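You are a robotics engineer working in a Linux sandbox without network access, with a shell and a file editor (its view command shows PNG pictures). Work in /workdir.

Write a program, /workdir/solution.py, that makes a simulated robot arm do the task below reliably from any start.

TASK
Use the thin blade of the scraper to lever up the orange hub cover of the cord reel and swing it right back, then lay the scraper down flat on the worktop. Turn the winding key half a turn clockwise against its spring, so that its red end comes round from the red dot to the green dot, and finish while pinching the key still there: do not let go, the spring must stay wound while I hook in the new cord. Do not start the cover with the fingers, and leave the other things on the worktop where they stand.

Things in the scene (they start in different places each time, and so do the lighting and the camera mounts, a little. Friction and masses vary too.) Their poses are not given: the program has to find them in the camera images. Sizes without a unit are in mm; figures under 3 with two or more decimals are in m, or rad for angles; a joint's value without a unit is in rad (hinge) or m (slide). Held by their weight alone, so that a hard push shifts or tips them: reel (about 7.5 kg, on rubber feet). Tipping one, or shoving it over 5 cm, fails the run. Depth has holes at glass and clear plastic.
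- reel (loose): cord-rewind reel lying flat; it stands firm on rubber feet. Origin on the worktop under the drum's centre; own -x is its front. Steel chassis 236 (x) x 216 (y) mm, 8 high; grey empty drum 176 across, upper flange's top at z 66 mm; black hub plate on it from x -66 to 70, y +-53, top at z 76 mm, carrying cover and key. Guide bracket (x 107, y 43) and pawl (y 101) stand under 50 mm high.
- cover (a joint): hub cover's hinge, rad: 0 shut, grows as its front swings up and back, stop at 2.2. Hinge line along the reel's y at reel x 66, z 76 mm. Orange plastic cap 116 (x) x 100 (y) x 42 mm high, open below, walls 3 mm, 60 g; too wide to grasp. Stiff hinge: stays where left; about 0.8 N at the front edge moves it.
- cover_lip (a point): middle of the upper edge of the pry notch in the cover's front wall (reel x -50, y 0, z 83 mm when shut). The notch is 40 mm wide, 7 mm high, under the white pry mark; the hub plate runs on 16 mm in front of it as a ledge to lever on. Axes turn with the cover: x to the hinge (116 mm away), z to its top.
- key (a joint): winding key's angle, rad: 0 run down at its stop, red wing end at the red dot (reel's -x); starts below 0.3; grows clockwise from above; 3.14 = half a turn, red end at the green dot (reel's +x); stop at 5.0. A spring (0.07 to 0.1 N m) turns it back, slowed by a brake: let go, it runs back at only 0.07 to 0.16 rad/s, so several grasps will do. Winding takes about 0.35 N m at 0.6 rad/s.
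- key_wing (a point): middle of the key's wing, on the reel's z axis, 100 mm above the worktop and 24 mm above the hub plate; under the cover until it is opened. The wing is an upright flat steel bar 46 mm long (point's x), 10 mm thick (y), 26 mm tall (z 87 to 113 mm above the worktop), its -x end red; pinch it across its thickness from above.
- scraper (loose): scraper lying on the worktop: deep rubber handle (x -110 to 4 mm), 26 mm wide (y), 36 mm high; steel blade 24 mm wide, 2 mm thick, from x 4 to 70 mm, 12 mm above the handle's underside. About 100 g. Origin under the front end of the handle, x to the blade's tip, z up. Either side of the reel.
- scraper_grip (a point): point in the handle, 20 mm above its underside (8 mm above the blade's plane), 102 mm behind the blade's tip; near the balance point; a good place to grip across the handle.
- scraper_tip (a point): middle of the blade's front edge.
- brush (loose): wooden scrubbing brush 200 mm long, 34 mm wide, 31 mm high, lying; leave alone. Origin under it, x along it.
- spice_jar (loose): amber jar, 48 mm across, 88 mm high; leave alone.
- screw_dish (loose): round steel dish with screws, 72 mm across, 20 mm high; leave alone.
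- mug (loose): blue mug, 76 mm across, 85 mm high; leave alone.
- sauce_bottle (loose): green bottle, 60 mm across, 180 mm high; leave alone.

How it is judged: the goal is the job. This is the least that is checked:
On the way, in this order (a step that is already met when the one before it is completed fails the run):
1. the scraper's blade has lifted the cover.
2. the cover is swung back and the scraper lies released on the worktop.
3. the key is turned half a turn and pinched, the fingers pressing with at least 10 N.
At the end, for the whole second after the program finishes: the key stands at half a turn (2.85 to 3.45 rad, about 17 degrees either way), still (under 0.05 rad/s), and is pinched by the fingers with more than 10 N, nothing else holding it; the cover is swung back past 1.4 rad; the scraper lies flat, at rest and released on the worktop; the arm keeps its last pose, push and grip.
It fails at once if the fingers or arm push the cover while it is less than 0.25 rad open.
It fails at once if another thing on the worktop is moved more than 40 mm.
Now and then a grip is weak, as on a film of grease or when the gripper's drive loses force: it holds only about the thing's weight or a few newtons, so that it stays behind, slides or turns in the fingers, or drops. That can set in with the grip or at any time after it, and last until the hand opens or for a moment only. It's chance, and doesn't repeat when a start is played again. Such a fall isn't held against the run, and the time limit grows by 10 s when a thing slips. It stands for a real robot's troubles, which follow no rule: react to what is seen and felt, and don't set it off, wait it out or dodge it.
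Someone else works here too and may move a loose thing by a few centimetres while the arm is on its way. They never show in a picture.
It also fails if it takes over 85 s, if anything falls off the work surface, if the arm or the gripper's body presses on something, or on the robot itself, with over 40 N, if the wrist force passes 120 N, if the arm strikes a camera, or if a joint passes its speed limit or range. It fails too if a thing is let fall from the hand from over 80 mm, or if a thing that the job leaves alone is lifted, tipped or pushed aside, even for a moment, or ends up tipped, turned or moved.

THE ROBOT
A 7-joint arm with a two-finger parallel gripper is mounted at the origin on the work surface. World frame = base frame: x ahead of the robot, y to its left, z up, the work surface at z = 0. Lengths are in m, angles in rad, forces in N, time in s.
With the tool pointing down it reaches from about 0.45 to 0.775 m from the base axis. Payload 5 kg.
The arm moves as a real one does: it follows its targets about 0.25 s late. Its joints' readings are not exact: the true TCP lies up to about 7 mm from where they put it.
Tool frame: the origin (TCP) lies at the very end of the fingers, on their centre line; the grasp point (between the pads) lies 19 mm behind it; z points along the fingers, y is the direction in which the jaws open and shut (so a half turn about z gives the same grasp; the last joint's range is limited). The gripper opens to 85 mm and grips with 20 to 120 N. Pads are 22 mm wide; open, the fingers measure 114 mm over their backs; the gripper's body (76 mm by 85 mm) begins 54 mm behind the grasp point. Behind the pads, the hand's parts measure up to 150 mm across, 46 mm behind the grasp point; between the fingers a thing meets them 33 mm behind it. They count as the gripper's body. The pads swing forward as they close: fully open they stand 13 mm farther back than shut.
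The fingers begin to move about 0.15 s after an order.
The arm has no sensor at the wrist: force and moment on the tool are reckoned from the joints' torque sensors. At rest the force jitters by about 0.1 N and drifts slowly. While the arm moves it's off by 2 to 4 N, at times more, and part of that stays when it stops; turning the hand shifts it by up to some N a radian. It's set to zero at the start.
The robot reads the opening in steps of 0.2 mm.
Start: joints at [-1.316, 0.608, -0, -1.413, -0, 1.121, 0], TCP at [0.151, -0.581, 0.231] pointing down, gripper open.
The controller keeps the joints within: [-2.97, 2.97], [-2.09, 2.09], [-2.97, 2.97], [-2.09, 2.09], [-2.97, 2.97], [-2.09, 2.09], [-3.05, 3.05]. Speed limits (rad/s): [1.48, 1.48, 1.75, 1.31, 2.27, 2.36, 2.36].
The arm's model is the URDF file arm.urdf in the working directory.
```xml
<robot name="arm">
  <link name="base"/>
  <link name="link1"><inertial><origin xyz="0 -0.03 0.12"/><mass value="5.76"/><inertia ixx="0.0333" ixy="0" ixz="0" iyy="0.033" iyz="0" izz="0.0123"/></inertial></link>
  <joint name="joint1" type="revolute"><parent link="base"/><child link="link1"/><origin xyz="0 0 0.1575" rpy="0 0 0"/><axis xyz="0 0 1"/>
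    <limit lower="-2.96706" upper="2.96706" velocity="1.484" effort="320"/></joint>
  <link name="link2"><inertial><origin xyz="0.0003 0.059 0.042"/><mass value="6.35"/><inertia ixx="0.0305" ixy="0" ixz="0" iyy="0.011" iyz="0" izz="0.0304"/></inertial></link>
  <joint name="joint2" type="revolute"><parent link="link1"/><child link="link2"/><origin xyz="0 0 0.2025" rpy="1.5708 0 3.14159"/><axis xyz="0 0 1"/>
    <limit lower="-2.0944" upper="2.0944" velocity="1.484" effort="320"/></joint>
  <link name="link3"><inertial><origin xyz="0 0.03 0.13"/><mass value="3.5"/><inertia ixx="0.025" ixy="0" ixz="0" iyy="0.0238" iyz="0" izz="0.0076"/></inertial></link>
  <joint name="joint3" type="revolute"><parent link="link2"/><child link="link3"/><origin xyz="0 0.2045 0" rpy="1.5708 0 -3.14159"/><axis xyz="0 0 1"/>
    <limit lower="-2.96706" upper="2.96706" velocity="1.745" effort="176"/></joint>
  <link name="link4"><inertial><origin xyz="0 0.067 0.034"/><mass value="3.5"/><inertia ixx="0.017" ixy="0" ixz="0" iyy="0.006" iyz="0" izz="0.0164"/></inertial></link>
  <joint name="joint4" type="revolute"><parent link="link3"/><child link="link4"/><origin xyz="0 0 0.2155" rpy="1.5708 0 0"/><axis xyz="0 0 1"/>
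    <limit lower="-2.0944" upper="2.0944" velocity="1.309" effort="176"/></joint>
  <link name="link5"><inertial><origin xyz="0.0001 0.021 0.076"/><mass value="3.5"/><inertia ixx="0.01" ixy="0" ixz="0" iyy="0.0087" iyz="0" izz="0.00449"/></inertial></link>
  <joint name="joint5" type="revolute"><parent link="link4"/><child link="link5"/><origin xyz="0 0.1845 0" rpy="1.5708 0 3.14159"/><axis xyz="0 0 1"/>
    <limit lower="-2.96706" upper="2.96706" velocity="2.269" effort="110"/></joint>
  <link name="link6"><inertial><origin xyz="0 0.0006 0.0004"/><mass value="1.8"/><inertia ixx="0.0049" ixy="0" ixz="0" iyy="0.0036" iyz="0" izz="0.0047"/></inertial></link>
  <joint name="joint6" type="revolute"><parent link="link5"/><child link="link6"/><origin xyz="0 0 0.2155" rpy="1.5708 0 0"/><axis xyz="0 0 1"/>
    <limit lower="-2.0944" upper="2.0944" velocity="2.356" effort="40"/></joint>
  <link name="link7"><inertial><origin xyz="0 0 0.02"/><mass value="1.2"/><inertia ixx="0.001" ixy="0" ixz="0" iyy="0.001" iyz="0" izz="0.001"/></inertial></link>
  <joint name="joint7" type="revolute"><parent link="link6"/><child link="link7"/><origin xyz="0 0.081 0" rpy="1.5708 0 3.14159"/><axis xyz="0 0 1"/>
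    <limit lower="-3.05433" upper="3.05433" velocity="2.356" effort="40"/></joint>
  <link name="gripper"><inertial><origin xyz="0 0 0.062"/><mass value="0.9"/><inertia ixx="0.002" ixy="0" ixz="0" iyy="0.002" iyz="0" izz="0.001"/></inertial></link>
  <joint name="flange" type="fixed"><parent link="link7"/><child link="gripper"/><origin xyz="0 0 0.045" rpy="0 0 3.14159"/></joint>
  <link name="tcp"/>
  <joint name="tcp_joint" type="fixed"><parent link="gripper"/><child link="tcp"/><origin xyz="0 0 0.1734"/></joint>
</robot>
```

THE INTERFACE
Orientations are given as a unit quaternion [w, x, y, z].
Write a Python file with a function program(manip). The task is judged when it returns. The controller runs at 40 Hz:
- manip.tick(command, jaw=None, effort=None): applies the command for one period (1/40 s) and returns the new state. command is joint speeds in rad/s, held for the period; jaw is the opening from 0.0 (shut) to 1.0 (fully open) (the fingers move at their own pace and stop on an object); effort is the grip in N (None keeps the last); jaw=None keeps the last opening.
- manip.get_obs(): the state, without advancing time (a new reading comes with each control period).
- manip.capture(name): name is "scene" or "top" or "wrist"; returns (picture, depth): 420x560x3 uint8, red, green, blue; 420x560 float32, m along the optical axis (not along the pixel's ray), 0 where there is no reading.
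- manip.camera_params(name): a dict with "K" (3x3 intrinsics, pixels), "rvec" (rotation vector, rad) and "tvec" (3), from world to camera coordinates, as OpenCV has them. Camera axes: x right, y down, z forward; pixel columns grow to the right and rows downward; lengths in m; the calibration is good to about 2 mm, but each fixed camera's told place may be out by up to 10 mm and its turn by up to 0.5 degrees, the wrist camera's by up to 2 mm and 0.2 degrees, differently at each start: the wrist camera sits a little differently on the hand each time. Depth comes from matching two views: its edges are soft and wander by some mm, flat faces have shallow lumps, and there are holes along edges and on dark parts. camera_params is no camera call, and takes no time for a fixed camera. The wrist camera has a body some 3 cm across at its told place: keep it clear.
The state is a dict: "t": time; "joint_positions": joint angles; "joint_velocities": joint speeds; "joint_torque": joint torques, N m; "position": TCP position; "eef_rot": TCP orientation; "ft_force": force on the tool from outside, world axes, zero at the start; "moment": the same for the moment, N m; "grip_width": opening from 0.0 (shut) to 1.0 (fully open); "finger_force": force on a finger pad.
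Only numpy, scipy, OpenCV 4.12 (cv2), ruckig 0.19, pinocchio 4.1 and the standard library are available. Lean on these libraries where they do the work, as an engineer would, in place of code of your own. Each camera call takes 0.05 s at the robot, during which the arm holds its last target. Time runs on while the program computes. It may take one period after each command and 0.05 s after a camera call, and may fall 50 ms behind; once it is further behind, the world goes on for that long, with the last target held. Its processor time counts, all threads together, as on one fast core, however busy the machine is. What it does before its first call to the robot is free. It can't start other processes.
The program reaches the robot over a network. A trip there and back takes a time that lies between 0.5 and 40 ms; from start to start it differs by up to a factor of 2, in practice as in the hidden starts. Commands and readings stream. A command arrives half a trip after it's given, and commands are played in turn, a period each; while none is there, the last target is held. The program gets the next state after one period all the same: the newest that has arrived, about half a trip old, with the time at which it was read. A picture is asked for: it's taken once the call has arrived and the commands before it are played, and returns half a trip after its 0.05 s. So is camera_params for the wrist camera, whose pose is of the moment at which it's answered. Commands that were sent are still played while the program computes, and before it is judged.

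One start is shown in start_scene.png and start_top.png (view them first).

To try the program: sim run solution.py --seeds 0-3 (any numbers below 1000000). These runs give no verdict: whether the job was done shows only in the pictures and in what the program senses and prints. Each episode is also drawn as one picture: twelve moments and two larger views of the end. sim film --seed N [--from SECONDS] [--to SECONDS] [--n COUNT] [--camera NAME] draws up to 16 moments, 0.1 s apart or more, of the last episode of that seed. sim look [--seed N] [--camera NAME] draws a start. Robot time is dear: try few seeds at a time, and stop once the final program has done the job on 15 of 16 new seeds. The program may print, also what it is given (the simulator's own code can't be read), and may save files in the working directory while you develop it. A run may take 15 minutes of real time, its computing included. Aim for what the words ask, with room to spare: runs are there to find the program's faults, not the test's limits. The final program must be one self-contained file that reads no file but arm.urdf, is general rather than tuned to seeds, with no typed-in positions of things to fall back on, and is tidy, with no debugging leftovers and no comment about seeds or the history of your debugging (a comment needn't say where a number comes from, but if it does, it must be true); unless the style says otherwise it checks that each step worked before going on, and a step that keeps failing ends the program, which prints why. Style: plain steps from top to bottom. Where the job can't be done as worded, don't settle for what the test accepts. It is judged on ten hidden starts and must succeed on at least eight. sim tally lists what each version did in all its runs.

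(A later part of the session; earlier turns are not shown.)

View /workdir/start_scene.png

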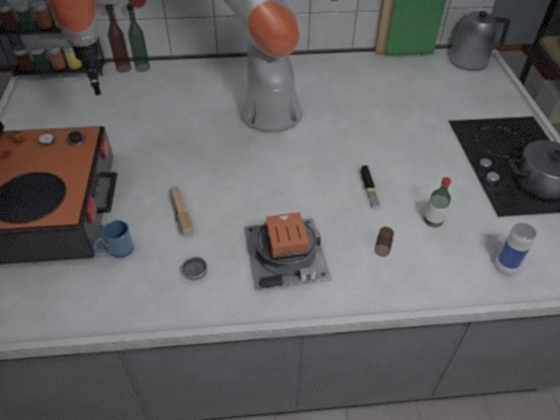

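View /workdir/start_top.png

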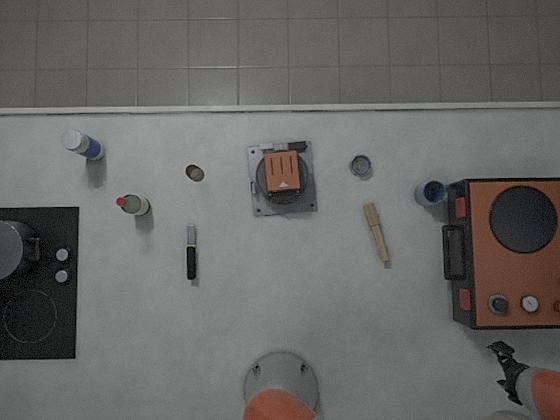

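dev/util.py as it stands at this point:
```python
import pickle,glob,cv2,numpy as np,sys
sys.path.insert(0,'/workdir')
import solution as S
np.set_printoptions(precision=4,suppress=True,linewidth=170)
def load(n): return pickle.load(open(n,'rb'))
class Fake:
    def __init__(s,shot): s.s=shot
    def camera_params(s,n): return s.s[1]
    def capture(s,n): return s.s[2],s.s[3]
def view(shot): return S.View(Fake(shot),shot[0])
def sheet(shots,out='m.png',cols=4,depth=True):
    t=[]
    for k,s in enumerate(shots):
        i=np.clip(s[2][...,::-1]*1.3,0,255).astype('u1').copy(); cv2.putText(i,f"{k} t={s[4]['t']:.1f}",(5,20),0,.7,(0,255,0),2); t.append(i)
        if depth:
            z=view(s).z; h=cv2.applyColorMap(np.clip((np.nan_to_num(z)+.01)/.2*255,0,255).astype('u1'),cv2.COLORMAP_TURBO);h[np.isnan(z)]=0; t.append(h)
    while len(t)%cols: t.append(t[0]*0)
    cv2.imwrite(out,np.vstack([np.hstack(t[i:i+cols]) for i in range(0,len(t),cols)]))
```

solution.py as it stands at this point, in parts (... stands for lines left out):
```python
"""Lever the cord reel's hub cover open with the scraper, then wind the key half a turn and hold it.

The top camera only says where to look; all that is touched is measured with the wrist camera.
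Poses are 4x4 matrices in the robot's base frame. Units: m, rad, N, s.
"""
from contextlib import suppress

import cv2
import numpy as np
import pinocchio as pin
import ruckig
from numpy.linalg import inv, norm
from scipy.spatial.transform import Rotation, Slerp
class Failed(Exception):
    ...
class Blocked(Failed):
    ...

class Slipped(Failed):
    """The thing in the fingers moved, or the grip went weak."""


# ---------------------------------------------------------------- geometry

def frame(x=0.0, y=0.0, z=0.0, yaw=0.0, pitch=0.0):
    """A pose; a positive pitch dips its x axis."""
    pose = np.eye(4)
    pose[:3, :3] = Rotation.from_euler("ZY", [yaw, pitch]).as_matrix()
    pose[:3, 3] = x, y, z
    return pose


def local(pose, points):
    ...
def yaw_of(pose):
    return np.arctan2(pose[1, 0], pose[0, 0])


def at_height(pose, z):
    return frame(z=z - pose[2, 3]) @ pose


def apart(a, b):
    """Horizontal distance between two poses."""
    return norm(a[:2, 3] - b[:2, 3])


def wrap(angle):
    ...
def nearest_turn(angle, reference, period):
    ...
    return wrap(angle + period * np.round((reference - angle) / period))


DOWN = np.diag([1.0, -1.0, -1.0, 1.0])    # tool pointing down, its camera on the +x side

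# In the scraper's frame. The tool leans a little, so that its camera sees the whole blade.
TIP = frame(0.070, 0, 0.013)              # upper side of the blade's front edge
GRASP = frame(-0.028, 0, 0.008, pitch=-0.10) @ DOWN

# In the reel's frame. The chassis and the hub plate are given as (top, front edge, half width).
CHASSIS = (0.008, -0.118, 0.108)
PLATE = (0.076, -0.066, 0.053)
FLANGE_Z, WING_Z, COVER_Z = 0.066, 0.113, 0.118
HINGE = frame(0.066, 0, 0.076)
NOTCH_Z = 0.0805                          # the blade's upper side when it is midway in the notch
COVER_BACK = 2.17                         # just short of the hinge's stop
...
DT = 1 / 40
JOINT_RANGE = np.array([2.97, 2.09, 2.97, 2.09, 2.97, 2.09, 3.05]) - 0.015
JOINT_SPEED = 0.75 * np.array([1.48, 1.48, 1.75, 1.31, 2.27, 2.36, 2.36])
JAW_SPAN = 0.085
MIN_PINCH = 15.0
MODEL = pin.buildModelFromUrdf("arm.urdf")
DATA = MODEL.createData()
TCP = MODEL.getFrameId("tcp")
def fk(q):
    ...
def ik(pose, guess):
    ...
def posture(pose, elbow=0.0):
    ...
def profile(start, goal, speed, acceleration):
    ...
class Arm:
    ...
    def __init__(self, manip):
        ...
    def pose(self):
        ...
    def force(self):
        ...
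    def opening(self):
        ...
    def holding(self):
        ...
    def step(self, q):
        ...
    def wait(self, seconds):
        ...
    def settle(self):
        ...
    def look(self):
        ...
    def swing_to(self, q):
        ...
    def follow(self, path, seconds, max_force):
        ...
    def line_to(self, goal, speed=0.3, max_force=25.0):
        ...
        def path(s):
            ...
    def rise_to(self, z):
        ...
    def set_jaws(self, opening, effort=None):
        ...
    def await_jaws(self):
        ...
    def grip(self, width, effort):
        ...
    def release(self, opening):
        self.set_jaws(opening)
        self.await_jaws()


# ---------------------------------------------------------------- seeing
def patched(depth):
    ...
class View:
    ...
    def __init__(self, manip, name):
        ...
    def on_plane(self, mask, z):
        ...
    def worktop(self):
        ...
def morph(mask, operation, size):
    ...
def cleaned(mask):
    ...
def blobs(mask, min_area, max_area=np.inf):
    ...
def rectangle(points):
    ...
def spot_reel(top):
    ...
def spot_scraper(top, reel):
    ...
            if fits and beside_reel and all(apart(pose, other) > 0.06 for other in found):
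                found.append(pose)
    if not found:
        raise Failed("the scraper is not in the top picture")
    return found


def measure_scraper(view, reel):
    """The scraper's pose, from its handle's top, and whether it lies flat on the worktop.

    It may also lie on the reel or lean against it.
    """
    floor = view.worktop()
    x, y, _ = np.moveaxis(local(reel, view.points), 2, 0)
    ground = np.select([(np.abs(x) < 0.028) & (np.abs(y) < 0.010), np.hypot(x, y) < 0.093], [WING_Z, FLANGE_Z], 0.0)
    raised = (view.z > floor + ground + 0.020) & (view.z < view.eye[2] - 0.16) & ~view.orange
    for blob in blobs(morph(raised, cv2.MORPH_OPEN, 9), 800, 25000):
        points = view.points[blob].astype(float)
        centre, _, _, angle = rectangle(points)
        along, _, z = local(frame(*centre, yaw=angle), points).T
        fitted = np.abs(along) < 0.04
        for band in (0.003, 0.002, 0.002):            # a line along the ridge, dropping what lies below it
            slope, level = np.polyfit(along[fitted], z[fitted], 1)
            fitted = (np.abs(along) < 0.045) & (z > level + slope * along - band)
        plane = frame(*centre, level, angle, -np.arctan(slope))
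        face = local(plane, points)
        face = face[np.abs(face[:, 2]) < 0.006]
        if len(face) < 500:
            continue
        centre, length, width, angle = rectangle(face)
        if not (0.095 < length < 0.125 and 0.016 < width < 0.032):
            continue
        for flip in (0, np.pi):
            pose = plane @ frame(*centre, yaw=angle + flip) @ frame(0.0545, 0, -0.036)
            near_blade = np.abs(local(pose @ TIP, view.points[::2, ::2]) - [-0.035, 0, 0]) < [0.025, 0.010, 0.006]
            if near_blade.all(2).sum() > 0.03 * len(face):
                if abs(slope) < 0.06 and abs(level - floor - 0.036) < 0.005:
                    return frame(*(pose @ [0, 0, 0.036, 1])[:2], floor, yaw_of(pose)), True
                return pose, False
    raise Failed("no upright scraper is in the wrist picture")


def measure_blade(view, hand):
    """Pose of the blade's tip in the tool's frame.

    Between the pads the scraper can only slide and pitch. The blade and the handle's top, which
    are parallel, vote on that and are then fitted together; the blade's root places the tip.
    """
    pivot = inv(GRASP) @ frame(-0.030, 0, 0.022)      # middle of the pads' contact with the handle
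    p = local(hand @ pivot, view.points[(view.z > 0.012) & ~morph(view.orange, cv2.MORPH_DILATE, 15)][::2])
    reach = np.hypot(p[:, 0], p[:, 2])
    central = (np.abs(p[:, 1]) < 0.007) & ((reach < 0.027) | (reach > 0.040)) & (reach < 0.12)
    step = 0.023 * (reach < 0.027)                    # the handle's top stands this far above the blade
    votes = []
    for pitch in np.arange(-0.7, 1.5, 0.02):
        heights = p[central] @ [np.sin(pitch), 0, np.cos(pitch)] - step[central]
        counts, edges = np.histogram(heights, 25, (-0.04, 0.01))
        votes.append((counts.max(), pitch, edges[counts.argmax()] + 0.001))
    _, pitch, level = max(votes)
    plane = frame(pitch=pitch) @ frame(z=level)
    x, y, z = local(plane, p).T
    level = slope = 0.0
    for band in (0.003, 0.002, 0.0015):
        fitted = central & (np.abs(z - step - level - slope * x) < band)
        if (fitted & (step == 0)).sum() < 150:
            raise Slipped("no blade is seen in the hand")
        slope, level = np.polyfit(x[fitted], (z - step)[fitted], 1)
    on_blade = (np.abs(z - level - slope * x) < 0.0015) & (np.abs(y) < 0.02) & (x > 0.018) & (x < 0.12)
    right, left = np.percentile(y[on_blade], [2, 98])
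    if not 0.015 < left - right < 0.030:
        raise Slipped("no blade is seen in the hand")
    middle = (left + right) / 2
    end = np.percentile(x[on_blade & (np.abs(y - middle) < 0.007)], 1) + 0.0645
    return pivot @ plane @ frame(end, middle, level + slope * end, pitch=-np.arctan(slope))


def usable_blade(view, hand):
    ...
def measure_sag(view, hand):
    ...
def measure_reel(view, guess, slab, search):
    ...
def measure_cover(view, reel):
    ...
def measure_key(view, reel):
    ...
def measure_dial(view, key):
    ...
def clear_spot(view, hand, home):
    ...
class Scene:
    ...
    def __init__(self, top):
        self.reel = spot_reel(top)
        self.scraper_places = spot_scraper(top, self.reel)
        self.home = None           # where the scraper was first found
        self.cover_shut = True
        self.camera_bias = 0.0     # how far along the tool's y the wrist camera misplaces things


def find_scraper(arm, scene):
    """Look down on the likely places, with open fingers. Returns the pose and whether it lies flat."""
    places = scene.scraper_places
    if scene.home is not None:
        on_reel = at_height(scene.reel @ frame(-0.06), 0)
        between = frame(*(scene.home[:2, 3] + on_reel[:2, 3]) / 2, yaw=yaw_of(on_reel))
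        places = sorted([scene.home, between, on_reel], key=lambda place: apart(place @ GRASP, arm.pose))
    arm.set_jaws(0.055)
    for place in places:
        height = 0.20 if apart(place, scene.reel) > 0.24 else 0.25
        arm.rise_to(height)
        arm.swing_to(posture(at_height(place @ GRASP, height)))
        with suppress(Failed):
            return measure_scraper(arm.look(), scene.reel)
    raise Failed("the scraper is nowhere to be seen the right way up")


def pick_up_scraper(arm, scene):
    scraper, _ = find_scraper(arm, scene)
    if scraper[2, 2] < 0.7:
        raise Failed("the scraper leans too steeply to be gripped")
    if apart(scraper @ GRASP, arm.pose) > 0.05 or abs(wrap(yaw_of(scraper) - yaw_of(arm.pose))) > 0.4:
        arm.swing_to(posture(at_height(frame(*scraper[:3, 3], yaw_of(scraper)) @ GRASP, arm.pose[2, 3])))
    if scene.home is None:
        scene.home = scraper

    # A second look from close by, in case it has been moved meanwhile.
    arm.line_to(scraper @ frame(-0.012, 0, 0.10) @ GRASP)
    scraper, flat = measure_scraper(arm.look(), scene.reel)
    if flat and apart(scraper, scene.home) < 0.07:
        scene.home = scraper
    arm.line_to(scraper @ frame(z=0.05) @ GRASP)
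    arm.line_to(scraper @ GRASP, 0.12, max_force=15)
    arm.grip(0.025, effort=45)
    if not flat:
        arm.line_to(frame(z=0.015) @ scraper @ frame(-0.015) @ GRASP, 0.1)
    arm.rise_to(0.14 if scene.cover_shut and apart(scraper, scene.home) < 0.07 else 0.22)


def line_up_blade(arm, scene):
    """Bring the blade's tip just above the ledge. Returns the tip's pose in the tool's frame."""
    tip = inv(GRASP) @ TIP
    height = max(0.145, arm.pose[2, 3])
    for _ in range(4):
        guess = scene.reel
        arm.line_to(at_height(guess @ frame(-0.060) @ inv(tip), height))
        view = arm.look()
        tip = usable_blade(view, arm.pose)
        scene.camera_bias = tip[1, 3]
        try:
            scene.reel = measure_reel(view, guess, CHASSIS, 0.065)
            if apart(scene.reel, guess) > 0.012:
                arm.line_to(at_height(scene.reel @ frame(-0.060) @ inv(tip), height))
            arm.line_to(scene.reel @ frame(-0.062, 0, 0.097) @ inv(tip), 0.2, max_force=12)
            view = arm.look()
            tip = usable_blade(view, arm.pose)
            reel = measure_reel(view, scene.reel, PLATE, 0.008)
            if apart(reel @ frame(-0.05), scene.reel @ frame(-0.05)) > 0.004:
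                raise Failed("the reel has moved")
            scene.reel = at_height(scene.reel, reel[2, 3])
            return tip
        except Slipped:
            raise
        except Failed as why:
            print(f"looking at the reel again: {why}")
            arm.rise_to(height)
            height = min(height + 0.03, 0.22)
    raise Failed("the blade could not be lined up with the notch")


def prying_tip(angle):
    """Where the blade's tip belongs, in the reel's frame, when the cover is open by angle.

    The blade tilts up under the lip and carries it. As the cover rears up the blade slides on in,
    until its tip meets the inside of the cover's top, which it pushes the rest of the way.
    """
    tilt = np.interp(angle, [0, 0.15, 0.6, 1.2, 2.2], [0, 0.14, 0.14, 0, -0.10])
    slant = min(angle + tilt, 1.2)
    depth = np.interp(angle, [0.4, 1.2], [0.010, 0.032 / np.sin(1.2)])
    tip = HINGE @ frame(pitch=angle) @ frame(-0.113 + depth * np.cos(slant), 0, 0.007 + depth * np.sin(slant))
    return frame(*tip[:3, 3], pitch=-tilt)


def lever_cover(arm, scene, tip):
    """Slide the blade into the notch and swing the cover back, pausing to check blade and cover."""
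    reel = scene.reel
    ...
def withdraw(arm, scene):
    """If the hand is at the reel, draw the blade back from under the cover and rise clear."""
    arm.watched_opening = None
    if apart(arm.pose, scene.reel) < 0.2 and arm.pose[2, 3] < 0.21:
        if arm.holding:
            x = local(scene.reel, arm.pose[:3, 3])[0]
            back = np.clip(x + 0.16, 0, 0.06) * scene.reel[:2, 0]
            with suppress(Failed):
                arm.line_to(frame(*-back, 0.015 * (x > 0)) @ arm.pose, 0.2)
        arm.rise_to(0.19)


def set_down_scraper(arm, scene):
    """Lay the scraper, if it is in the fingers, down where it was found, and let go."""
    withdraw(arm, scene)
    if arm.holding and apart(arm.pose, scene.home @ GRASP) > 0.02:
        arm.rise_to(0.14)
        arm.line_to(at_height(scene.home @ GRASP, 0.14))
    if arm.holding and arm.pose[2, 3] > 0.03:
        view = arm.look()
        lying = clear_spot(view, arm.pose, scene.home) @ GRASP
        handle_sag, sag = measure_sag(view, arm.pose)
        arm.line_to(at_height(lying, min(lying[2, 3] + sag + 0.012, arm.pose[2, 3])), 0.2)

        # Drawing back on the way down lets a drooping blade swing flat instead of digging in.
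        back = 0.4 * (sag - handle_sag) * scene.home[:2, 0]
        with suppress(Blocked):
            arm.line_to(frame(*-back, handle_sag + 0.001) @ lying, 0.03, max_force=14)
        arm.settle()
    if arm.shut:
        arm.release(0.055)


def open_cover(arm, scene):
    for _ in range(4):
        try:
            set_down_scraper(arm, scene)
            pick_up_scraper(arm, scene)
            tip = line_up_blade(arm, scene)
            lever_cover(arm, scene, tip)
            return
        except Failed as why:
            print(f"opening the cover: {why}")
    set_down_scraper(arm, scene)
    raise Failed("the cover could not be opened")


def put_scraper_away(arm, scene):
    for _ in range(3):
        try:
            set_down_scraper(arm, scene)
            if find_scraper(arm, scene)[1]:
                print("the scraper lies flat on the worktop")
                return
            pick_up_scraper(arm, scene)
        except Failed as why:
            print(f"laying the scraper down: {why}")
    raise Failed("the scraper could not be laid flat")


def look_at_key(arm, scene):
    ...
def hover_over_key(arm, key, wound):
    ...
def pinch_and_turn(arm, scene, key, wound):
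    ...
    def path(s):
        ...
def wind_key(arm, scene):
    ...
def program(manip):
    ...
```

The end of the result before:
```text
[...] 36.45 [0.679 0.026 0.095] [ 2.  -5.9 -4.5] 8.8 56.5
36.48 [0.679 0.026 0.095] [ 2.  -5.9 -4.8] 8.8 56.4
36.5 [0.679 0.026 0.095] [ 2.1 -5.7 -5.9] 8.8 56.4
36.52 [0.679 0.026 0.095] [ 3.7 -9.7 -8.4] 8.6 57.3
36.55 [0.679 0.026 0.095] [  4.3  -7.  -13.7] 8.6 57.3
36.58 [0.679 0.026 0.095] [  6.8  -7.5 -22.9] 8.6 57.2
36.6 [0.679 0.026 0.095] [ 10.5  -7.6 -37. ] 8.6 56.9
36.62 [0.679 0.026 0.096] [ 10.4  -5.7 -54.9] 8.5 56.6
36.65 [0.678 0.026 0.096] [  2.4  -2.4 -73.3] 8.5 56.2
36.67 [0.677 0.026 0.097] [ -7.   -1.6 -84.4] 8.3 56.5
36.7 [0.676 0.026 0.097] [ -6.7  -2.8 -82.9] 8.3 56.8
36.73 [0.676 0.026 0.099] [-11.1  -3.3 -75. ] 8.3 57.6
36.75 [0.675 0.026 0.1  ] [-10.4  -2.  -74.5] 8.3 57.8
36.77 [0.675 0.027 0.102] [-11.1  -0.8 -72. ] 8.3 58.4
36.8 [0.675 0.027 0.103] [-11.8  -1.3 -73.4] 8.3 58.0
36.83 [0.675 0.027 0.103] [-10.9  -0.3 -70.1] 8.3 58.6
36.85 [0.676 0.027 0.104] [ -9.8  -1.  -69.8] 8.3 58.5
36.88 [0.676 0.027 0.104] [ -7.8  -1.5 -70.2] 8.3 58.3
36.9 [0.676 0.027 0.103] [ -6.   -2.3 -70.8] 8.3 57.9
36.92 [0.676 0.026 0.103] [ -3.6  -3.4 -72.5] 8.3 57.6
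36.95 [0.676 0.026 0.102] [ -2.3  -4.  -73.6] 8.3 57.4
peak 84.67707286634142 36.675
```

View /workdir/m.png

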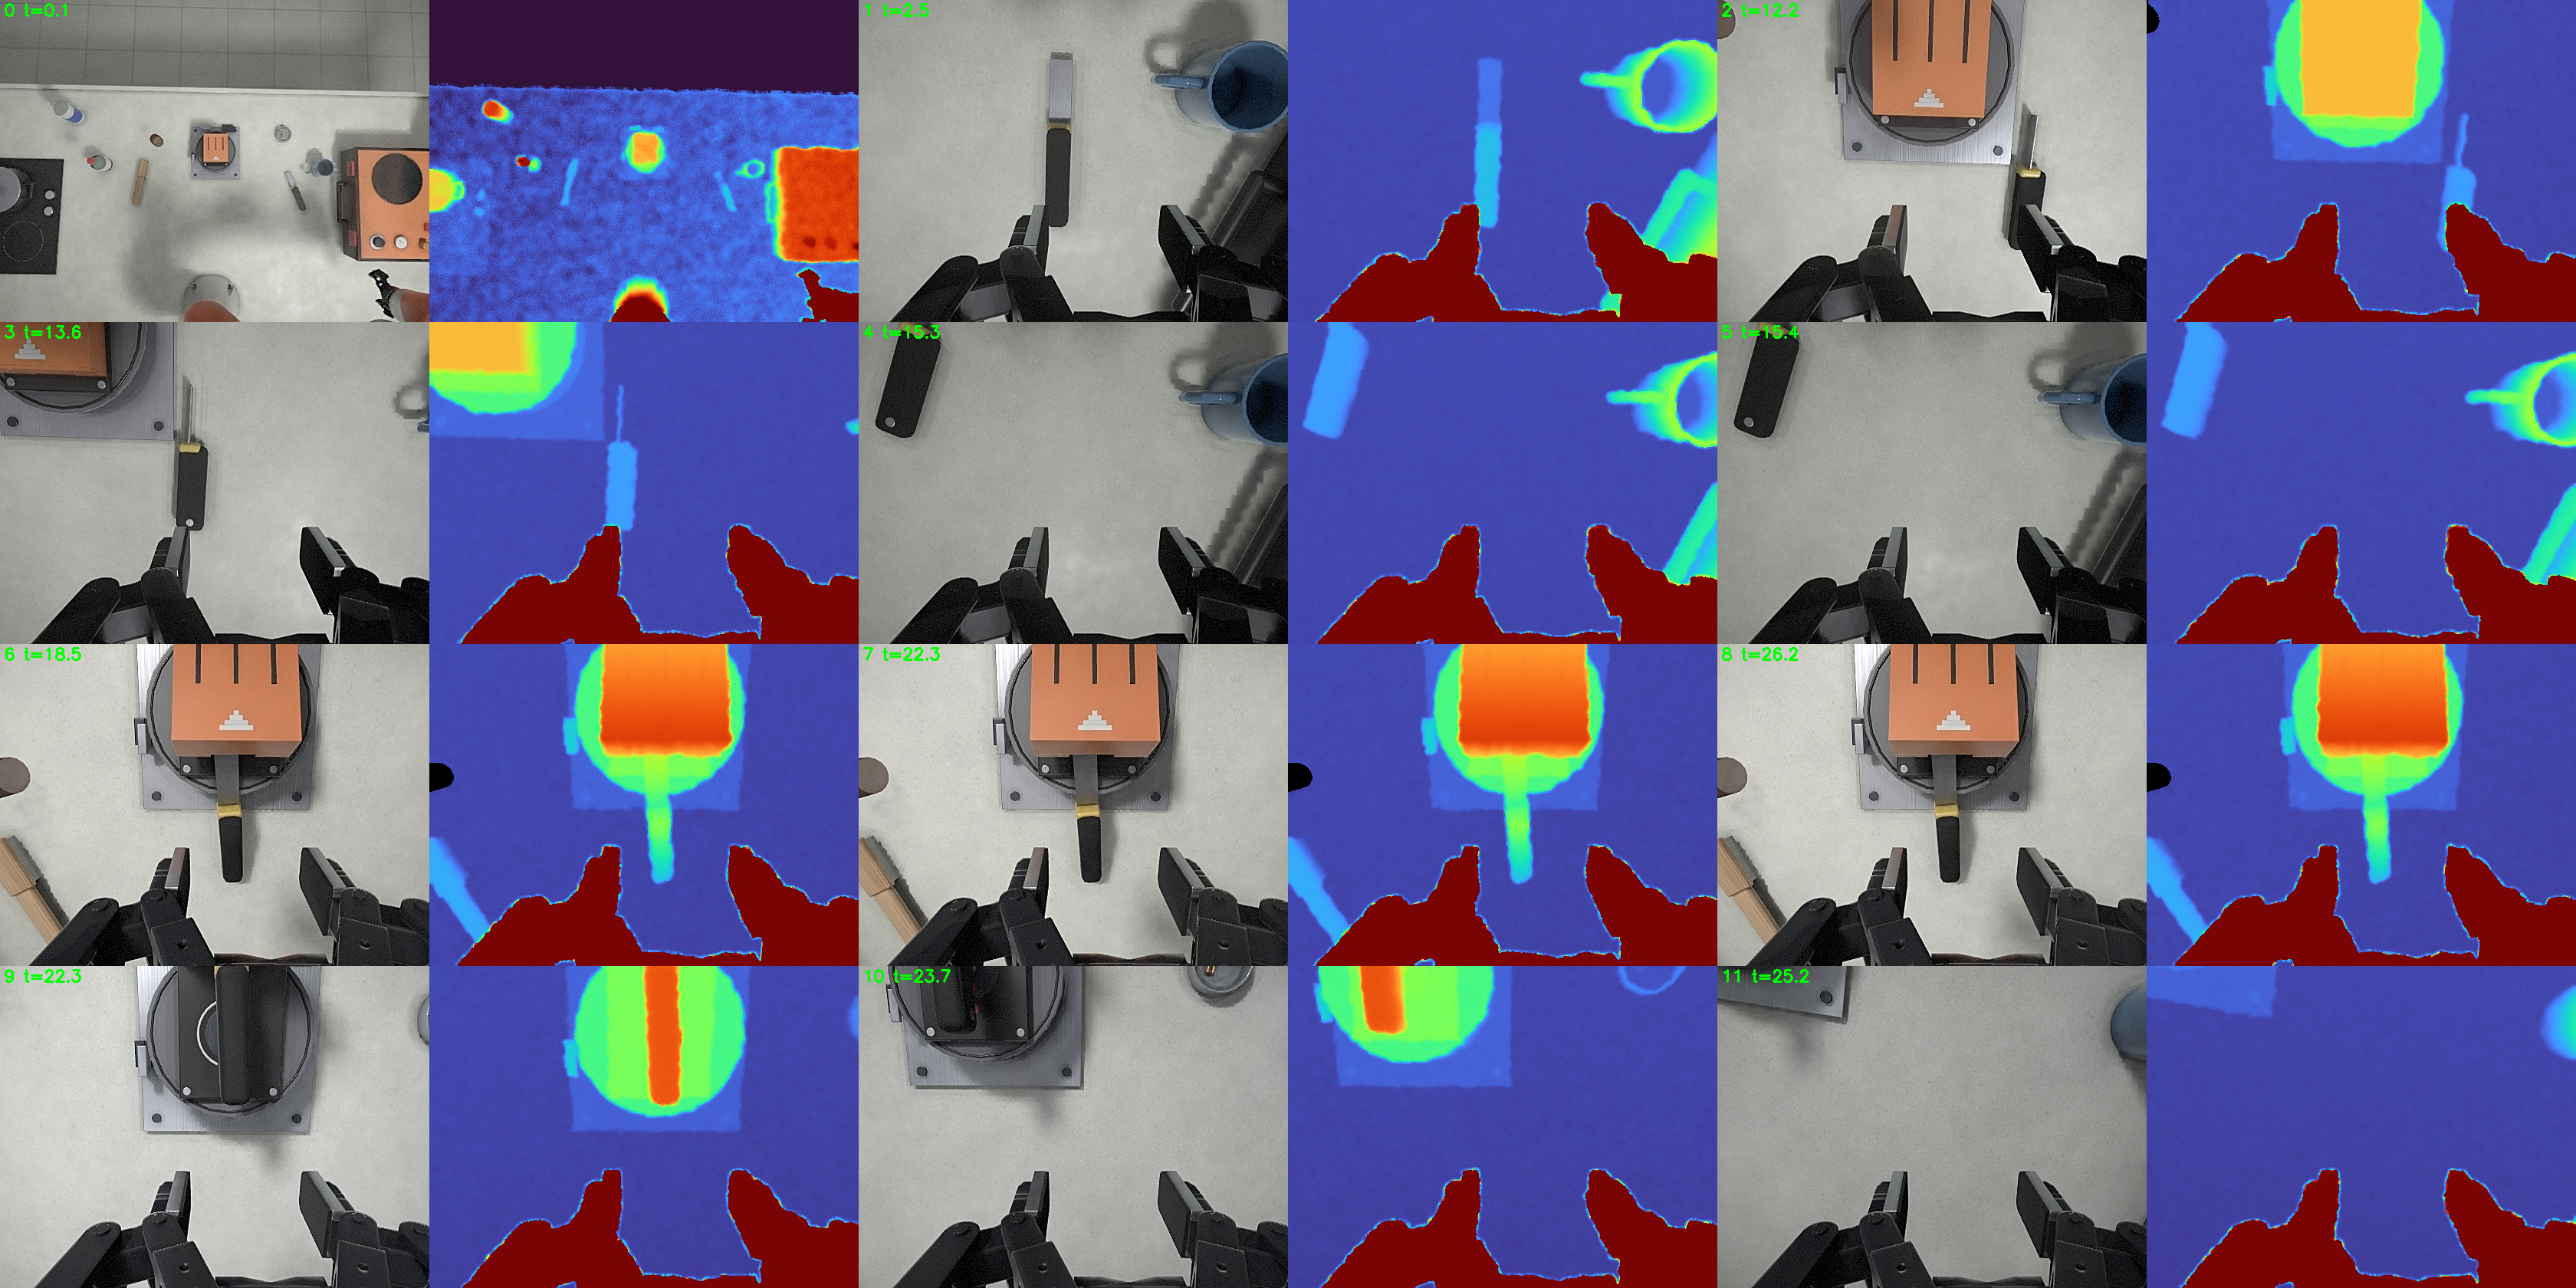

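```bash
cd /workdir; python - <<'E'
s=open('solution.py').read()
def rep(a,b):
    global s
    assert s.count(a)==1,a
    s=s.replace(a,b)
def between(a,b,new):
    global s
    i=s.index(a); j=s.index(b,i); s=s[:i]+new+s[j:]
rep("from contextlib import suppress\n","from collections import namedtuple\nfrom contextlib import suppress\n")
rep("yaw=0.0, pitch=0.0):","yaw=0.0, pitch=0.0, roll=0.0):")
rep('Rotation.from_euler("ZY", [yaw, pitch])','Rotation.from_euler("ZYX", [yaw, pitch, roll])')
rep("def apart(a, b):",'''def levelled(pose):
    return frame(*pose[:3, 3], yaw_of(pose))


def apart(a, b):''')
rep("GRASP = frame(-0.028, 0, 0.008, pitch=-0.10) @ DOWN\n","GRASP = frame(-0.028, 0, 0.008, pitch=-0.10) @ DOWN\nSIDE_GRASP = frame(z=0.007) @ GRASP       # a shallow grip, for when it lies on its side\n")
rep('''        self.set_jaws(opening)
        self.await_jaws()
''','''        self.set_jaws(opening)
        self.await_jaws()
        if self.opening < opening - 0.005:
            raise Failed("the fingers did not open")
''')
between("def measure_scraper","def measure_blade",'''# How the scraper lies. pose: under the handle's front end, x to the tip, z out of the uppermost face.
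# side: 0 if upright, else the sign of the y that its underside faces. flat: upright on the worktop.
Lying = namedtuple("Lying", "pose side flat")


def measure_scraper(view, reel):
    """How the scraper lies, on the worktop or on the reel, from the handle's uppermost face."""
    floor = view.worktop()
    x, y, _ = np.moveaxis(local(reel, view.points), 2, 0)
    ground = np.select([(np.abs(x) < 0.028) & (np.abs(y) < 0.010), np.hypot(x, y) < 0.093], [WING_Z, FLANGE_Z], 0.0)
    hand = morph(view.z > view.eye[2] - 0.16, cv2.MORPH_DILATE, 11)
    raised = (view.z > floor + ground + 0.020) & ~hand & ~view.orange
    for blob in blobs(morph(raised, cv2.MORPH_OPEN, 9), 800, 25000):
        points = view.points[blob].astype(float)
        centre, _, _, angle = rectangle(points)
        along, _, z = local(frame(*centre, yaw=angle), points).T
        fitted = np.abs(along) < 0.04
        for band in (0.003, 0.002, 0.002):            # a line along the ridge, dropping what lies below it
            slope, level = np.polyfit(along[fitted], z[fitted], 1)
            fitted = (np.abs(along) < 0.045) & (z > level + slope * along - band)
        plane = frame(*centre, level, angle, -np.arctan(slope))
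        face = local(plane, points)
        face = face[np.abs(face[:, 2]) < 0.006]
        if len(face) < 500:
            continue
        centre, length, width, angle = rectangle(face)
        if not (0.095 < length < 0.125 and 0.016 < width < 0.044):
            continue
        upright = width < 0.0315
        for flip in (0, np.pi):
            pose = plane @ frame(*centre, yaw=angle + flip) @ frame(0.0545, 0, -0.036 if upright else -0.026)
            x, y, z = local(pose, view.points[view.valid]).T
            ahead = (x > 0.010) & (x < 0.060) & (np.abs(y) < 0.012)
            on_worktop = abs(slope) < 0.06 and abs(pose[2, 3] - floor) < 0.005
            if on_worktop:
                pose = at_height(levelled(pose), floor)
            if upright and (ahead & (np.abs(z - 0.013) < 0.006)).sum() > 0.12 * len(face):
                return Lying(pose, 0, on_worktop)
            edge = ahead & (np.abs(z - 0.021) < 0.008)    # an upstanding blade is nearer the underside
            if not upright and edge.sum() > 0.01 * len(face):
                return Lying(pose, np.sign(np.median(y[edge])), False)
    raise Failed("the scraper is not in the wrist picture")


''')
between("def find_scraper","def line_up_blade",'''def find_scraper(arm, scene):
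    """Look down on the likely places: those the top camera gave, or later wherever it may have fallen."""
    views = [at_height(place @ GRASP, 0.22) for place in scene.scraper_places]
    if scene.home is not None:
        front = scene.reel @ frame(-0.14)
        between = frame(*(scene.home[:2, 3] + front[:2, 3]) / 2, yaw=yaw_of(scene.home))
        views = [at_height(place @ GRASP, 0.30) for place in (between, front, scene.reel @ frame(0.01))]
        views = sorted(views + [at_height(scene.home @ GRASP, 0.20)], key=lambda pose: apart(pose, arm.pose))
    arm.set_jaws(JAW_SPAN)
    for pose in views:
        arm.rise_to(min(pose[2, 3], 0.22))
        arm.swing_to(posture(pose))
        with suppress(Failed):
            return measure_scraper(arm.look(), scene.reel)
    raise Failed("the scraper is nowhere to be seen")


def grip_scraper(arm, scene, lying):
    """Grip the handle from above and lift it clear. Returns how it lay."""
    above = levelled(lying.pose @ frame(-0.012)) @ frame(z=0.10) @ GRASP
    if apart(above, arm.pose) > 0.06 or abs(wrap(yaw_of(above) - yaw_of(arm.pose))) > 0.4:
        arm.swing_to(posture(at_height(above, max(arm.pose[2, 3], above[2, 3]))))

    # A second look from close by, in case it has been moved meanwhile.
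    arm.line_to(above)
    lying = measure_scraper(arm.look(), scene.reel)
    at_home = lying.flat and (scene.home is None or apart(lying.pose, scene.home) < 0.06)
    if at_home:
        scene.home = lying.pose
    elif scene.home is None:
        raise Failed("the scraper does not lie flat")

    grasp = SIDE_GRASP if lying.side else GRASP
    grasp = levelled(lying.pose @ frame(-0.03, 0, 0.02)) @ frame(0.03, 0, -0.02) @ grasp
    arm.set_jaws(0.06)
    arm.line_to(frame(z=0.05) @ grasp)
    arm.line_to(grasp, 0.12 if lying.flat else 0.05, max_force=15)
    arm.grip(0.035 if lying.side else 0.025, effort=45)
    if not lying.flat:
        arm.line_to(frame(z=0.015) @ grasp, 0.1)
        withdraw(arm, scene)
    arm.rise_to(0.14 if scene.cover_shut or at_home and scene.cover_shut else 0.21)
    return lying


def roll_upright(arm, scene, side):
    """Stand a scraper that was gripped on its side on its lower edge, past the tipping point, and let go."""
    outward = np.sign(scene.home[1, 3])
    x, y = (scene.home @ GRASP)[:2, 3]
    if side == outward:      # the hand leans away from the reel: keep it nearer the base, clear of the clutter
        spot = frame(0.92 * x, 0.68 * y, yaw=0.8 * outward) @ frame(0.028)
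    else:
        spot = frame(x, y, yaw=-0.1 * outward) @ frame(0.028)
    arm.swing_to(posture(at_height(spot @ GRASP, max(0.14, arm.pose[2, 3]))))
    arm.line_to(at_height(spot @ GRASP, 0.14))
    spot = clear_spot(arm.look(), arm.pose, spot)
    tipped = spot @ frame(y=-0.01 * side, roll=-1.0 * side) @ frame(y=-0.018 * side) @ SIDE_GRASP
    arm.line_to(frame(z=0.06) @ tipped, 0.2)
    arm.line_to(frame(z=0.008) @ tipped, 0.1)
    with suppress(Blocked):
        arm.line_to(tipped, 0.015, max_force=8)
    arm.settle()
    arm.release(0.040)
    arm.line_to(arm.pose @ frame(z=-0.04), 0.08)
    arm.line_to(frame(z=0.05) @ arm.pose)
    arm.line_to(at_height(spot @ GRASP, 0.20))


def pick_up_scraper(arm, scene, lying):
    """Take the scraper the right way up, turning it over first if it has fallen on its side."""
    for _ in range(2):
        lying = grip_scraper(arm, scene, lying)
        if not lying.side:
            return
        print("the scraper lay on its side")
        roll_upright(arm, scene, lying.side)
        lying = measure_scraper(arm.look(), scene.reel)
    raise Failed("the scraper will not stand upright")


''')
rep("arm.rise_to(0.14 if scene.cover_shut or at_home and scene.cover_shut else 0.21)","arm.rise_to(0.14 if scene.cover_shut else 0.21)")
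rep('''            pick_up_scraper(arm, scene)
            tip''','''            pick_up_scraper(arm, scene, find_scraper(arm, scene))
            tip''')
rep('''            if find_scraper(arm, scene)[1]:
                print("the scraper lies flat on the worktop")
                return
            pick_up_scraper(arm, scene)
''','''            lying = find_scraper(arm, scene)
            if lying.flat:
                print("the scraper lies flat on the worktop")
                return
            pick_up_scraper(arm, scene, lying)
''')
rep('''    arm.watched_opening = None
    if apart(arm.pose, scene.reel) < 0.2''','''    if apart(arm.pose, scene.reel) < 0.2''')
rep('''and let go."""
    withdraw(arm, scene)''','''and let go."""
    arm.watched_opening = None
    withdraw(arm, scene)''')
rep('''            with suppress(Failed):
                arm.line_to(frame(*-back''','''            with suppress(Blocked):
                arm.line_to(frame(*-back''')
rep("back = np.clip(x + 0.16, 0, 0.06)","back = np.clip(x + 0.15, 0, 0.06)")
rep('''        arm.rise_to(0.19)
''','''        arm.line_to(frame(z=0.19 - arm.pose[2, 3]) @ levelled(arm.pose) @ frame(pitch=-0.10) @ DOWN, max_force=35)
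''')
rep("arm.pose[2, 3] < 0.21:","arm.pose[2, 3] < 0.20:")
rep("frame(z=0.19 - arm.pose[2, 3]) @ levelled(arm.pose) @ frame(pitch=-0.10) @ DOWN","at_height(levelled(arm.pose) @ GRASP @ frame(0.028), 0.20)")
rep("at_height(levelled(arm.pose) @ GRASP @ frame(0.028), 0.20)","at_height(levelled(arm.pose) @ frame(0.028) @ GRASP, 0.20)")
rep("arm.pose[2, 3] < 0.20:","arm.pose[2, 3] < 0.195:")
open('solution.py','w').write(s)
E
python - <<'E'
import sys;sys.path.insert(0,'dev')
from util import *
for f in ['data/r_2166066.pkl','data/r_2166427.pkl','data/r_2166846.pkl','old/r_2162109.pkl']:
    shots,_=load(f); r=S.spot_reel(view(shots[0]))
    for s in shots[1:]:
        if s[4]['grip_width']>.6:
            try: m=S.measure_scraper(view(s),r); m=(m.pose[:3,3],round(S.yaw_of(m.pose),2),round(m.pose[2,0],2),m.side,m.flat)
            except S.Failed as e: m=e
            print(f,round(s[4]['t'],1),m)
# kinematic dry run of roll_upright
class M:
    def __init__(s,q): s.q=q.copy(); s.all=[]
    def get_obs(s): return dict(joint_positions=s.q,ft_force=np.zeros(3),grip_width=.47,finger_force=40)
    def tick(s,c,jaw=None,effort=None): s.q=s.q+c/40; s.all.append(s.q); return s.get_obs()
S.Arm.look=lambda s:None; S.clear_spot=lambda v,h,s:s
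class Sc: pass
for hx,hy in((.48,.29),(.58,.3),(.52,.37),(.48,-.29),(.56,-.36)):
    for side in(1,-1):
        sc=Sc(); sc.home=S.frame(hx,hy); m=M(S.posture(S.frame(.5,0,.14)@S.GRASP)); a=S.Arm(m)
        try: S.roll_upright(a,sc,side); r='ok'
        except S.Failed as e: r=e
        Q=np.array(m.all); k=np.argmin([S.fk(q)[2,3] for q in Q]); S.fk(Q[k])
        print(hx,hy,side,r,len(Q)/40,np.abs(Q).max(0).round(2),'wrist',S.DATA.oMi[6].translation.round(2))
E
```

```text
data/r_2166066.pkl 2.5 (array([ 0.4872, -0.3336,  0.0053]), np.float64(0.42), np.float64(0.0), 0, np.True_)
data/r_2166066.pkl 2.6 (array([ 0.4875, -0.3339,  0.0053]), np.float64(0.4), np.float64(0.0), 0, np.True_)
data/r_2166066.pkl 4.0 (array([ 0.4869, -0.3348,  0.0047]), np.float64(0.39), np.float64(0.0), 0, np.True_)
data/r_2166066.pkl 12.2 the scraper is not in the wrist picture
data/r_2166066.pkl 13.6 (array([ 0.5369, -0.1348,  0.0052]), np.float64(0.02), np.float64(0.0), np.float64(1.0), False)
data/r_2166066.pkl 15.3 the scraper is not in the wrist picture
data/r_2166066.pkl 15.4 the scraper is not in the wrist picture
data/r_2166066.pkl 17.6 (array([ 0.5382, -0.1355,  0.0052]), np.float64(-0.0), np.float64(0.0), np.float64(1.0), False)
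data/r_2166066.pkl 19.1 the scraper is not in the wrist picture
data/r_2166427.pkl 2.5 (array([ 0.5276, -0.2868,  0.0041]), np.float64(-0.29), np.float64(0.0), 0, np.True_)
data/r_2166427.pkl 3.8 (array([ 0.5263, -0.2868,  0.0038]), np.float64(-0.3), np.float64(0.0), 0, np.True_)
data/r_2166427.pkl 18.5 (array([0.5955, 0.0512, 0.0518]), np.float64(-0.25), np.float64(0.43), 0, np.False_)
data/r_2166427.pkl 22.3 (array([0.5961, 0.0518, 0.0521]), np.float64(-0.23), np.float64(0.44), 0, np.False_)
data/r_2166427.pkl 26.2 (array([0.5011, 0.0744, 0.0043]), np.float64(2.9), np.float64(-0.44), 0, np.False_)
data/r_2166846.pkl 2.5 (array([ 0.5117, -0.2853,  0.0035]), np.float64(0.3), np.float64(0.0), 0, np.True_)
data/r_2166846.pkl 3.8 (array([ 0.5117, -0.2855,  0.0032]), np.float64(0.29), np.float64(0.0), 0, np.True_)
data/r_2166846.pkl 22.3 the scraper is not in the wrist picture
data/r_2166846.pkl 23.7 the scraper is not in the wrist picture
data/r_2166846.pkl 25.2 the scraper is not in the wrist picture
data/r_2166846.pkl 25.3 the scraper is not in the wrist picture
data/r_2166846.pkl 27.3 the scraper is not in the wrist picture
data/r_2166846.pkl 28.7 the scraper is not in the wrist picture
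data/r_2166846.pkl 28.8 the scraper is not in the wrist picture
data/r_2166846.pkl 30.1 the scraper is not in the wrist picture
data/r_2166846.pkl 31.6 the scraper is not in the wrist picture
old/r_2162109.pkl 2.5 (array([ 0.5825, -0.2976,  0.0047]), np.float64(0.07), np.float64(0.0), 0, np.True_)
old/r_2162109.pkl 3.9 (array([ 0.5822, -0.2991,  0.0046]), np.float64(0.07), np.float64(0.0), 0, np.True_)
old/r_2162109.pkl 26.9 (array([ 0.5821, -0.2969,  0.0048]), np.float64(0.08), np.float64(0.0), 0, np.True_)
old/r_2162109.pkl 29.2 (array([ 0.582 , -0.2971,  0.0044]), np.float64(0.05), np.float64(0.0), 0, np.True_)
old/r_2162109.pkl 29.3 (array([ 0.5828, -0.2957,  0.0044]), np.float64(0.06), np.float64(0.0), 0, np.True_)
old/r_2162109.pkl 31.8 (array([ 0.5821, -0.2966,  0.0042]), np.float64(0.09), np.float64(0.0), 0, np.True_)
old/r_2162109.pkl 40.5 (array([ 0.5821, -0.2941,  0.0048]), np.float64(0.11), np.float64(0.0), 0, np.True_)
0.48 0.29 1 a joint would leave its range at [ 0.58  0.44  0.   -2.08 -0.44  0.51  0.14] 1.875 [0.56 0.43 0.   2.07 0.37 0.64 0.43] wrist [0.35 0.22 0.42]
0.48 0.29 -1 a joint would leave its range at [ 0.23  0.68  0.   -2.08  1.61  0.65 -1.1 ] 3.025 [0.61 0.66 0.   2.07 1.57 0.75 1.05] wrist [0.4  0.1  0.32]
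0.58 0.3 1 ok 8.525 [0.92 1.05 0.   1.98 1.47 1.05 1.31] wrist [0.31 0.35 0.18]
0.58 0.3 -1 ok 8.8 [0.53 1.07 0.   1.98 1.68 0.98 1.23] wrist [0.5  0.06 0.18]
0.52 0.37 1 ok 8.5 [1.07 1.05 0.   1.98 1.32 1.11 1.31] wrist [0.26 0.4  0.18]
0.52 0.37 -1 ok 9.275 [0.68 1.04 0.   1.98 1.92 0.97 1.37] wrist [0.44 0.13 0.18]
0.48 -0.29 1 a joint would leave its range at [-0.23  0.68  0.   -2.08 -1.61  0.65  1.1 ] 3.025 [0.61 0.66 0.   2.07 1.57 0.75 1.05] wrist [ 0.4  -0.1   0.32]
0.48 -0.29 -1 a joint would leave its range at [-0.58  0.44  0.   -2.08  0.44  0.51 -0.14] 1.875 [0.56 0.43 0.   2.07 0.37 0.64 0.43] wrist [ 0.35 -0.22  0.42]
0.56 -0.36 1 ok 8.9 [0.63 1.06 0.   1.98 1.82 1.01 1.27] wrist [ 0.48 -0.12  0.18]
0.56 -0.36 -1 ok 8.5 [1.   1.06 0.   1.98 1.37 1.09 1.27] wrist [ 0.29 -0.39  0.18]
```

```bash
cd /workdir; python - <<'E'
s=open('solution.py').read()
def rep(a,b):
    global s
    assert s.count(a)==1,a
    s=s.replace(a,b)
def between(a,b,new):
    global s
    i=s.index(a); j=s.index(b,i); s=s[:i]+new+s[j:]
between("    outward = np.sign(scene.home[1, 3])","    arm.swing_to(posture(at_height(spot @ GRASP, max",'''    # The hand leans far over towards side. The place, on the scraper's own half of the worktop,
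    # is chosen so that the wrist then passes between the base and the things.
    half = np.sign(scene.home[1, 3])
    bearing, yaw = (0.45, 0.8) if side == half else (0.65, 0.0)
    spot = frame(0.54 * np.cos(bearing), half * 0.54 * np.sin(bearing), yaw=half * yaw) @ frame(0.028)
''')
between("        for flip in (0, np.pi):\n            pose = plane","def measure_blade",'''        standing = view.points[view.z > floor + 0.005]
        ends = []
        for flip in (0, np.pi):
            pose = plane @ frame(*centre, yaw=angle + flip) @ frame(0.0545, 0, -0.036 if upright else -0.026)
            x, y, z = local(pose, standing).T
            blade = (x > 0.010) & (x < 0.060) & (np.abs(y) < 0.012) & (np.abs(z - (0.013 if upright else 0.021)) < 0.007)
            ends.append((y[blade], pose))
        blade_y, pose = max(ends, key=lambda end: len(end[0]))
        if len(blade_y) > (0.12 if upright else 0.01) * len(face):
            on_worktop = abs(slope) < 0.06 and abs(pose[2, 3] - floor) < 0.005
            side = 0 if upright else np.sign(np.median(blade_y))      # the blade is nearer the underside
            return Lying(at_height(levelled(pose), floor) if on_worktop else pose, side, on_worktop and upright)
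    raise Failed("the scraper is not in the wrist picture")


''')
open('solution.py','w').write(s)
E
python - <<'E'
import sys;sys.path.insert(0,'dev')
from util import *
for f in ['data/r_2166066.pkl','data/r_2166427.pkl']:
    shots,_=load(f); r=S.spot_reel(view(shots[0]))
    for s in shots[1:]:
        if s[4]['grip_width']>.6:
            try: m=S.measure_scraper(view(s),r); m=(m.pose[:3,3],float(round(S.yaw_of(m.pose),2)),m.side)
            except S.Failed as e: m=e
            print(f,round(s[4]['t'],1),m)
class M:
    def __init__(s,q): s.q=q.copy(); s.all=[]
    def get_obs(s): return dict(joint_positions=s.q,ft_force=np.zeros(3),grip_width=.47,finger_force=40)
    def tick(s,c,jaw=None,effort=None): s.q=s.q+c/40; s.all.append(s.q); return s.get_obs()
S.Arm.look=lambda s:None
class Sc: pass
for sh in ((0,0),(-.03,0),(-.02,.04),(-.02,-.04)):
    S.clear_spot=lambda v,h,s:s@S.frame(*sh)
    for side in(1,-1):
        sc=Sc(); sc.home=S.frame(.5,.3); m=M(S.posture(S.frame(.5,0,.14)@S.GRASP)); a=S.Arm(m)
        try: S.roll_upright(a,sc,side); r='ok'
        except S.Failed as e: r=e
        Q=np.array(m.all); k=np.argmin([S.fk(q)[2,3] for q in Q]); S.fk(Q[k])
        print(sh,side,r,len(Q)/40,np.abs(Q).max(0).round(2),'wrist',S.DATA.oMi[6].translation.round(2))
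E
```

```text
data/r_2166066.pkl 2.5 (array([ 0.4872, -0.3336,  0.0053]), 0.42, 0)
data/r_2166066.pkl 2.6 (array([ 0.4875, -0.3339,  0.0053]), 0.4, 0)
data/r_2166066.pkl 4.0 (array([ 0.4869, -0.3348,  0.0047]), 0.39, 0)
data/r_2166066.pkl 12.2 the scraper is not in the wrist picture
data/r_2166066.pkl 13.6 (array([ 0.5369, -0.1348,  0.0052]), 0.02, np.float64(1.0))
data/r_2166066.pkl 15.3 the scraper is not in the wrist picture
data/r_2166066.pkl 15.4 the scraper is not in the wrist picture
data/r_2166066.pkl 17.6 (array([ 0.5382, -0.1355,  0.0052]), -0.0, np.float64(1.0))
data/r_2166066.pkl 19.1 the scraper is not in the wrist picture
data/r_2166427.pkl 2.5 (array([ 0.5276, -0.2868,  0.0041]), -0.29, 0)
data/r_2166427.pkl 3.8 (array([ 0.5263, -0.2868,  0.0038]), -0.3, 0)
data/r_2166427.pkl 18.5 (array([0.5955, 0.0512, 0.0518]), -0.25, 0)
data/r_2166427.pkl 22.3 (array([0.5961, 0.0518, 0.0521]), -0.23, 0)
data/r_2166427.pkl 26.2 (array([0.5963, 0.0514, 0.0522]), -0.24, 0)
(0, 0) 1 ok 8.475 [0.99 1.06 0.   1.98 1.39 1.08 1.29] wrist [0.29 0.38 0.18]
(0, 0) -1 a joint would leave its range at [ 0.12  0.87  0.   -2.08  1.69  0.97 -1.4 ] 7.075 [0.69 1.02 0.   2.07 1.81 0.98 1.49] wrist [0.4  0.08 0.18]
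(-0.03, 0) 1 ok 8.525 [1.   1.04 0.   2.   1.42 1.07 1.37] wrist [0.27 0.36 0.18]
(-0.03, 0) -1 a joint would leave its range at [ 0.4   0.59  0.   -2.08  1.38  0.51 -0.82] 2.85 [0.69 0.58 0.   2.07 1.31 0.75 0.75] wrist [0.38 0.17 0.36]
(-0.02, 0.04) 1 ok 8.475 [1.08 1.05 0.   1.98 1.32 1.11 1.33] wrist [0.25 0.4  0.18]
(-0.02, 0.04) -1 a joint would leave its range at [ 0.37  0.72  0.   -2.08  1.73  0.7  -1.19] 3.175 [0.69 0.7  0.   2.07 1.69 0.75 1.14] wrist [0.38 0.15 0.31]
(-0.02, -0.04) 1 ok 8.575 [0.91 1.04 0.   1.98 1.49 1.04 1.35] wrist [0.31 0.34 0.18]
(-0.02, -0.04) -1 a joint would leave its range at [ 0.36  0.58  0.   -2.08  1.28  0.51 -0.77] 2.825 [0.69 0.57 0.   2.07 1.21 0.75 0.75] wrist [0.39 0.16 0.36]
```

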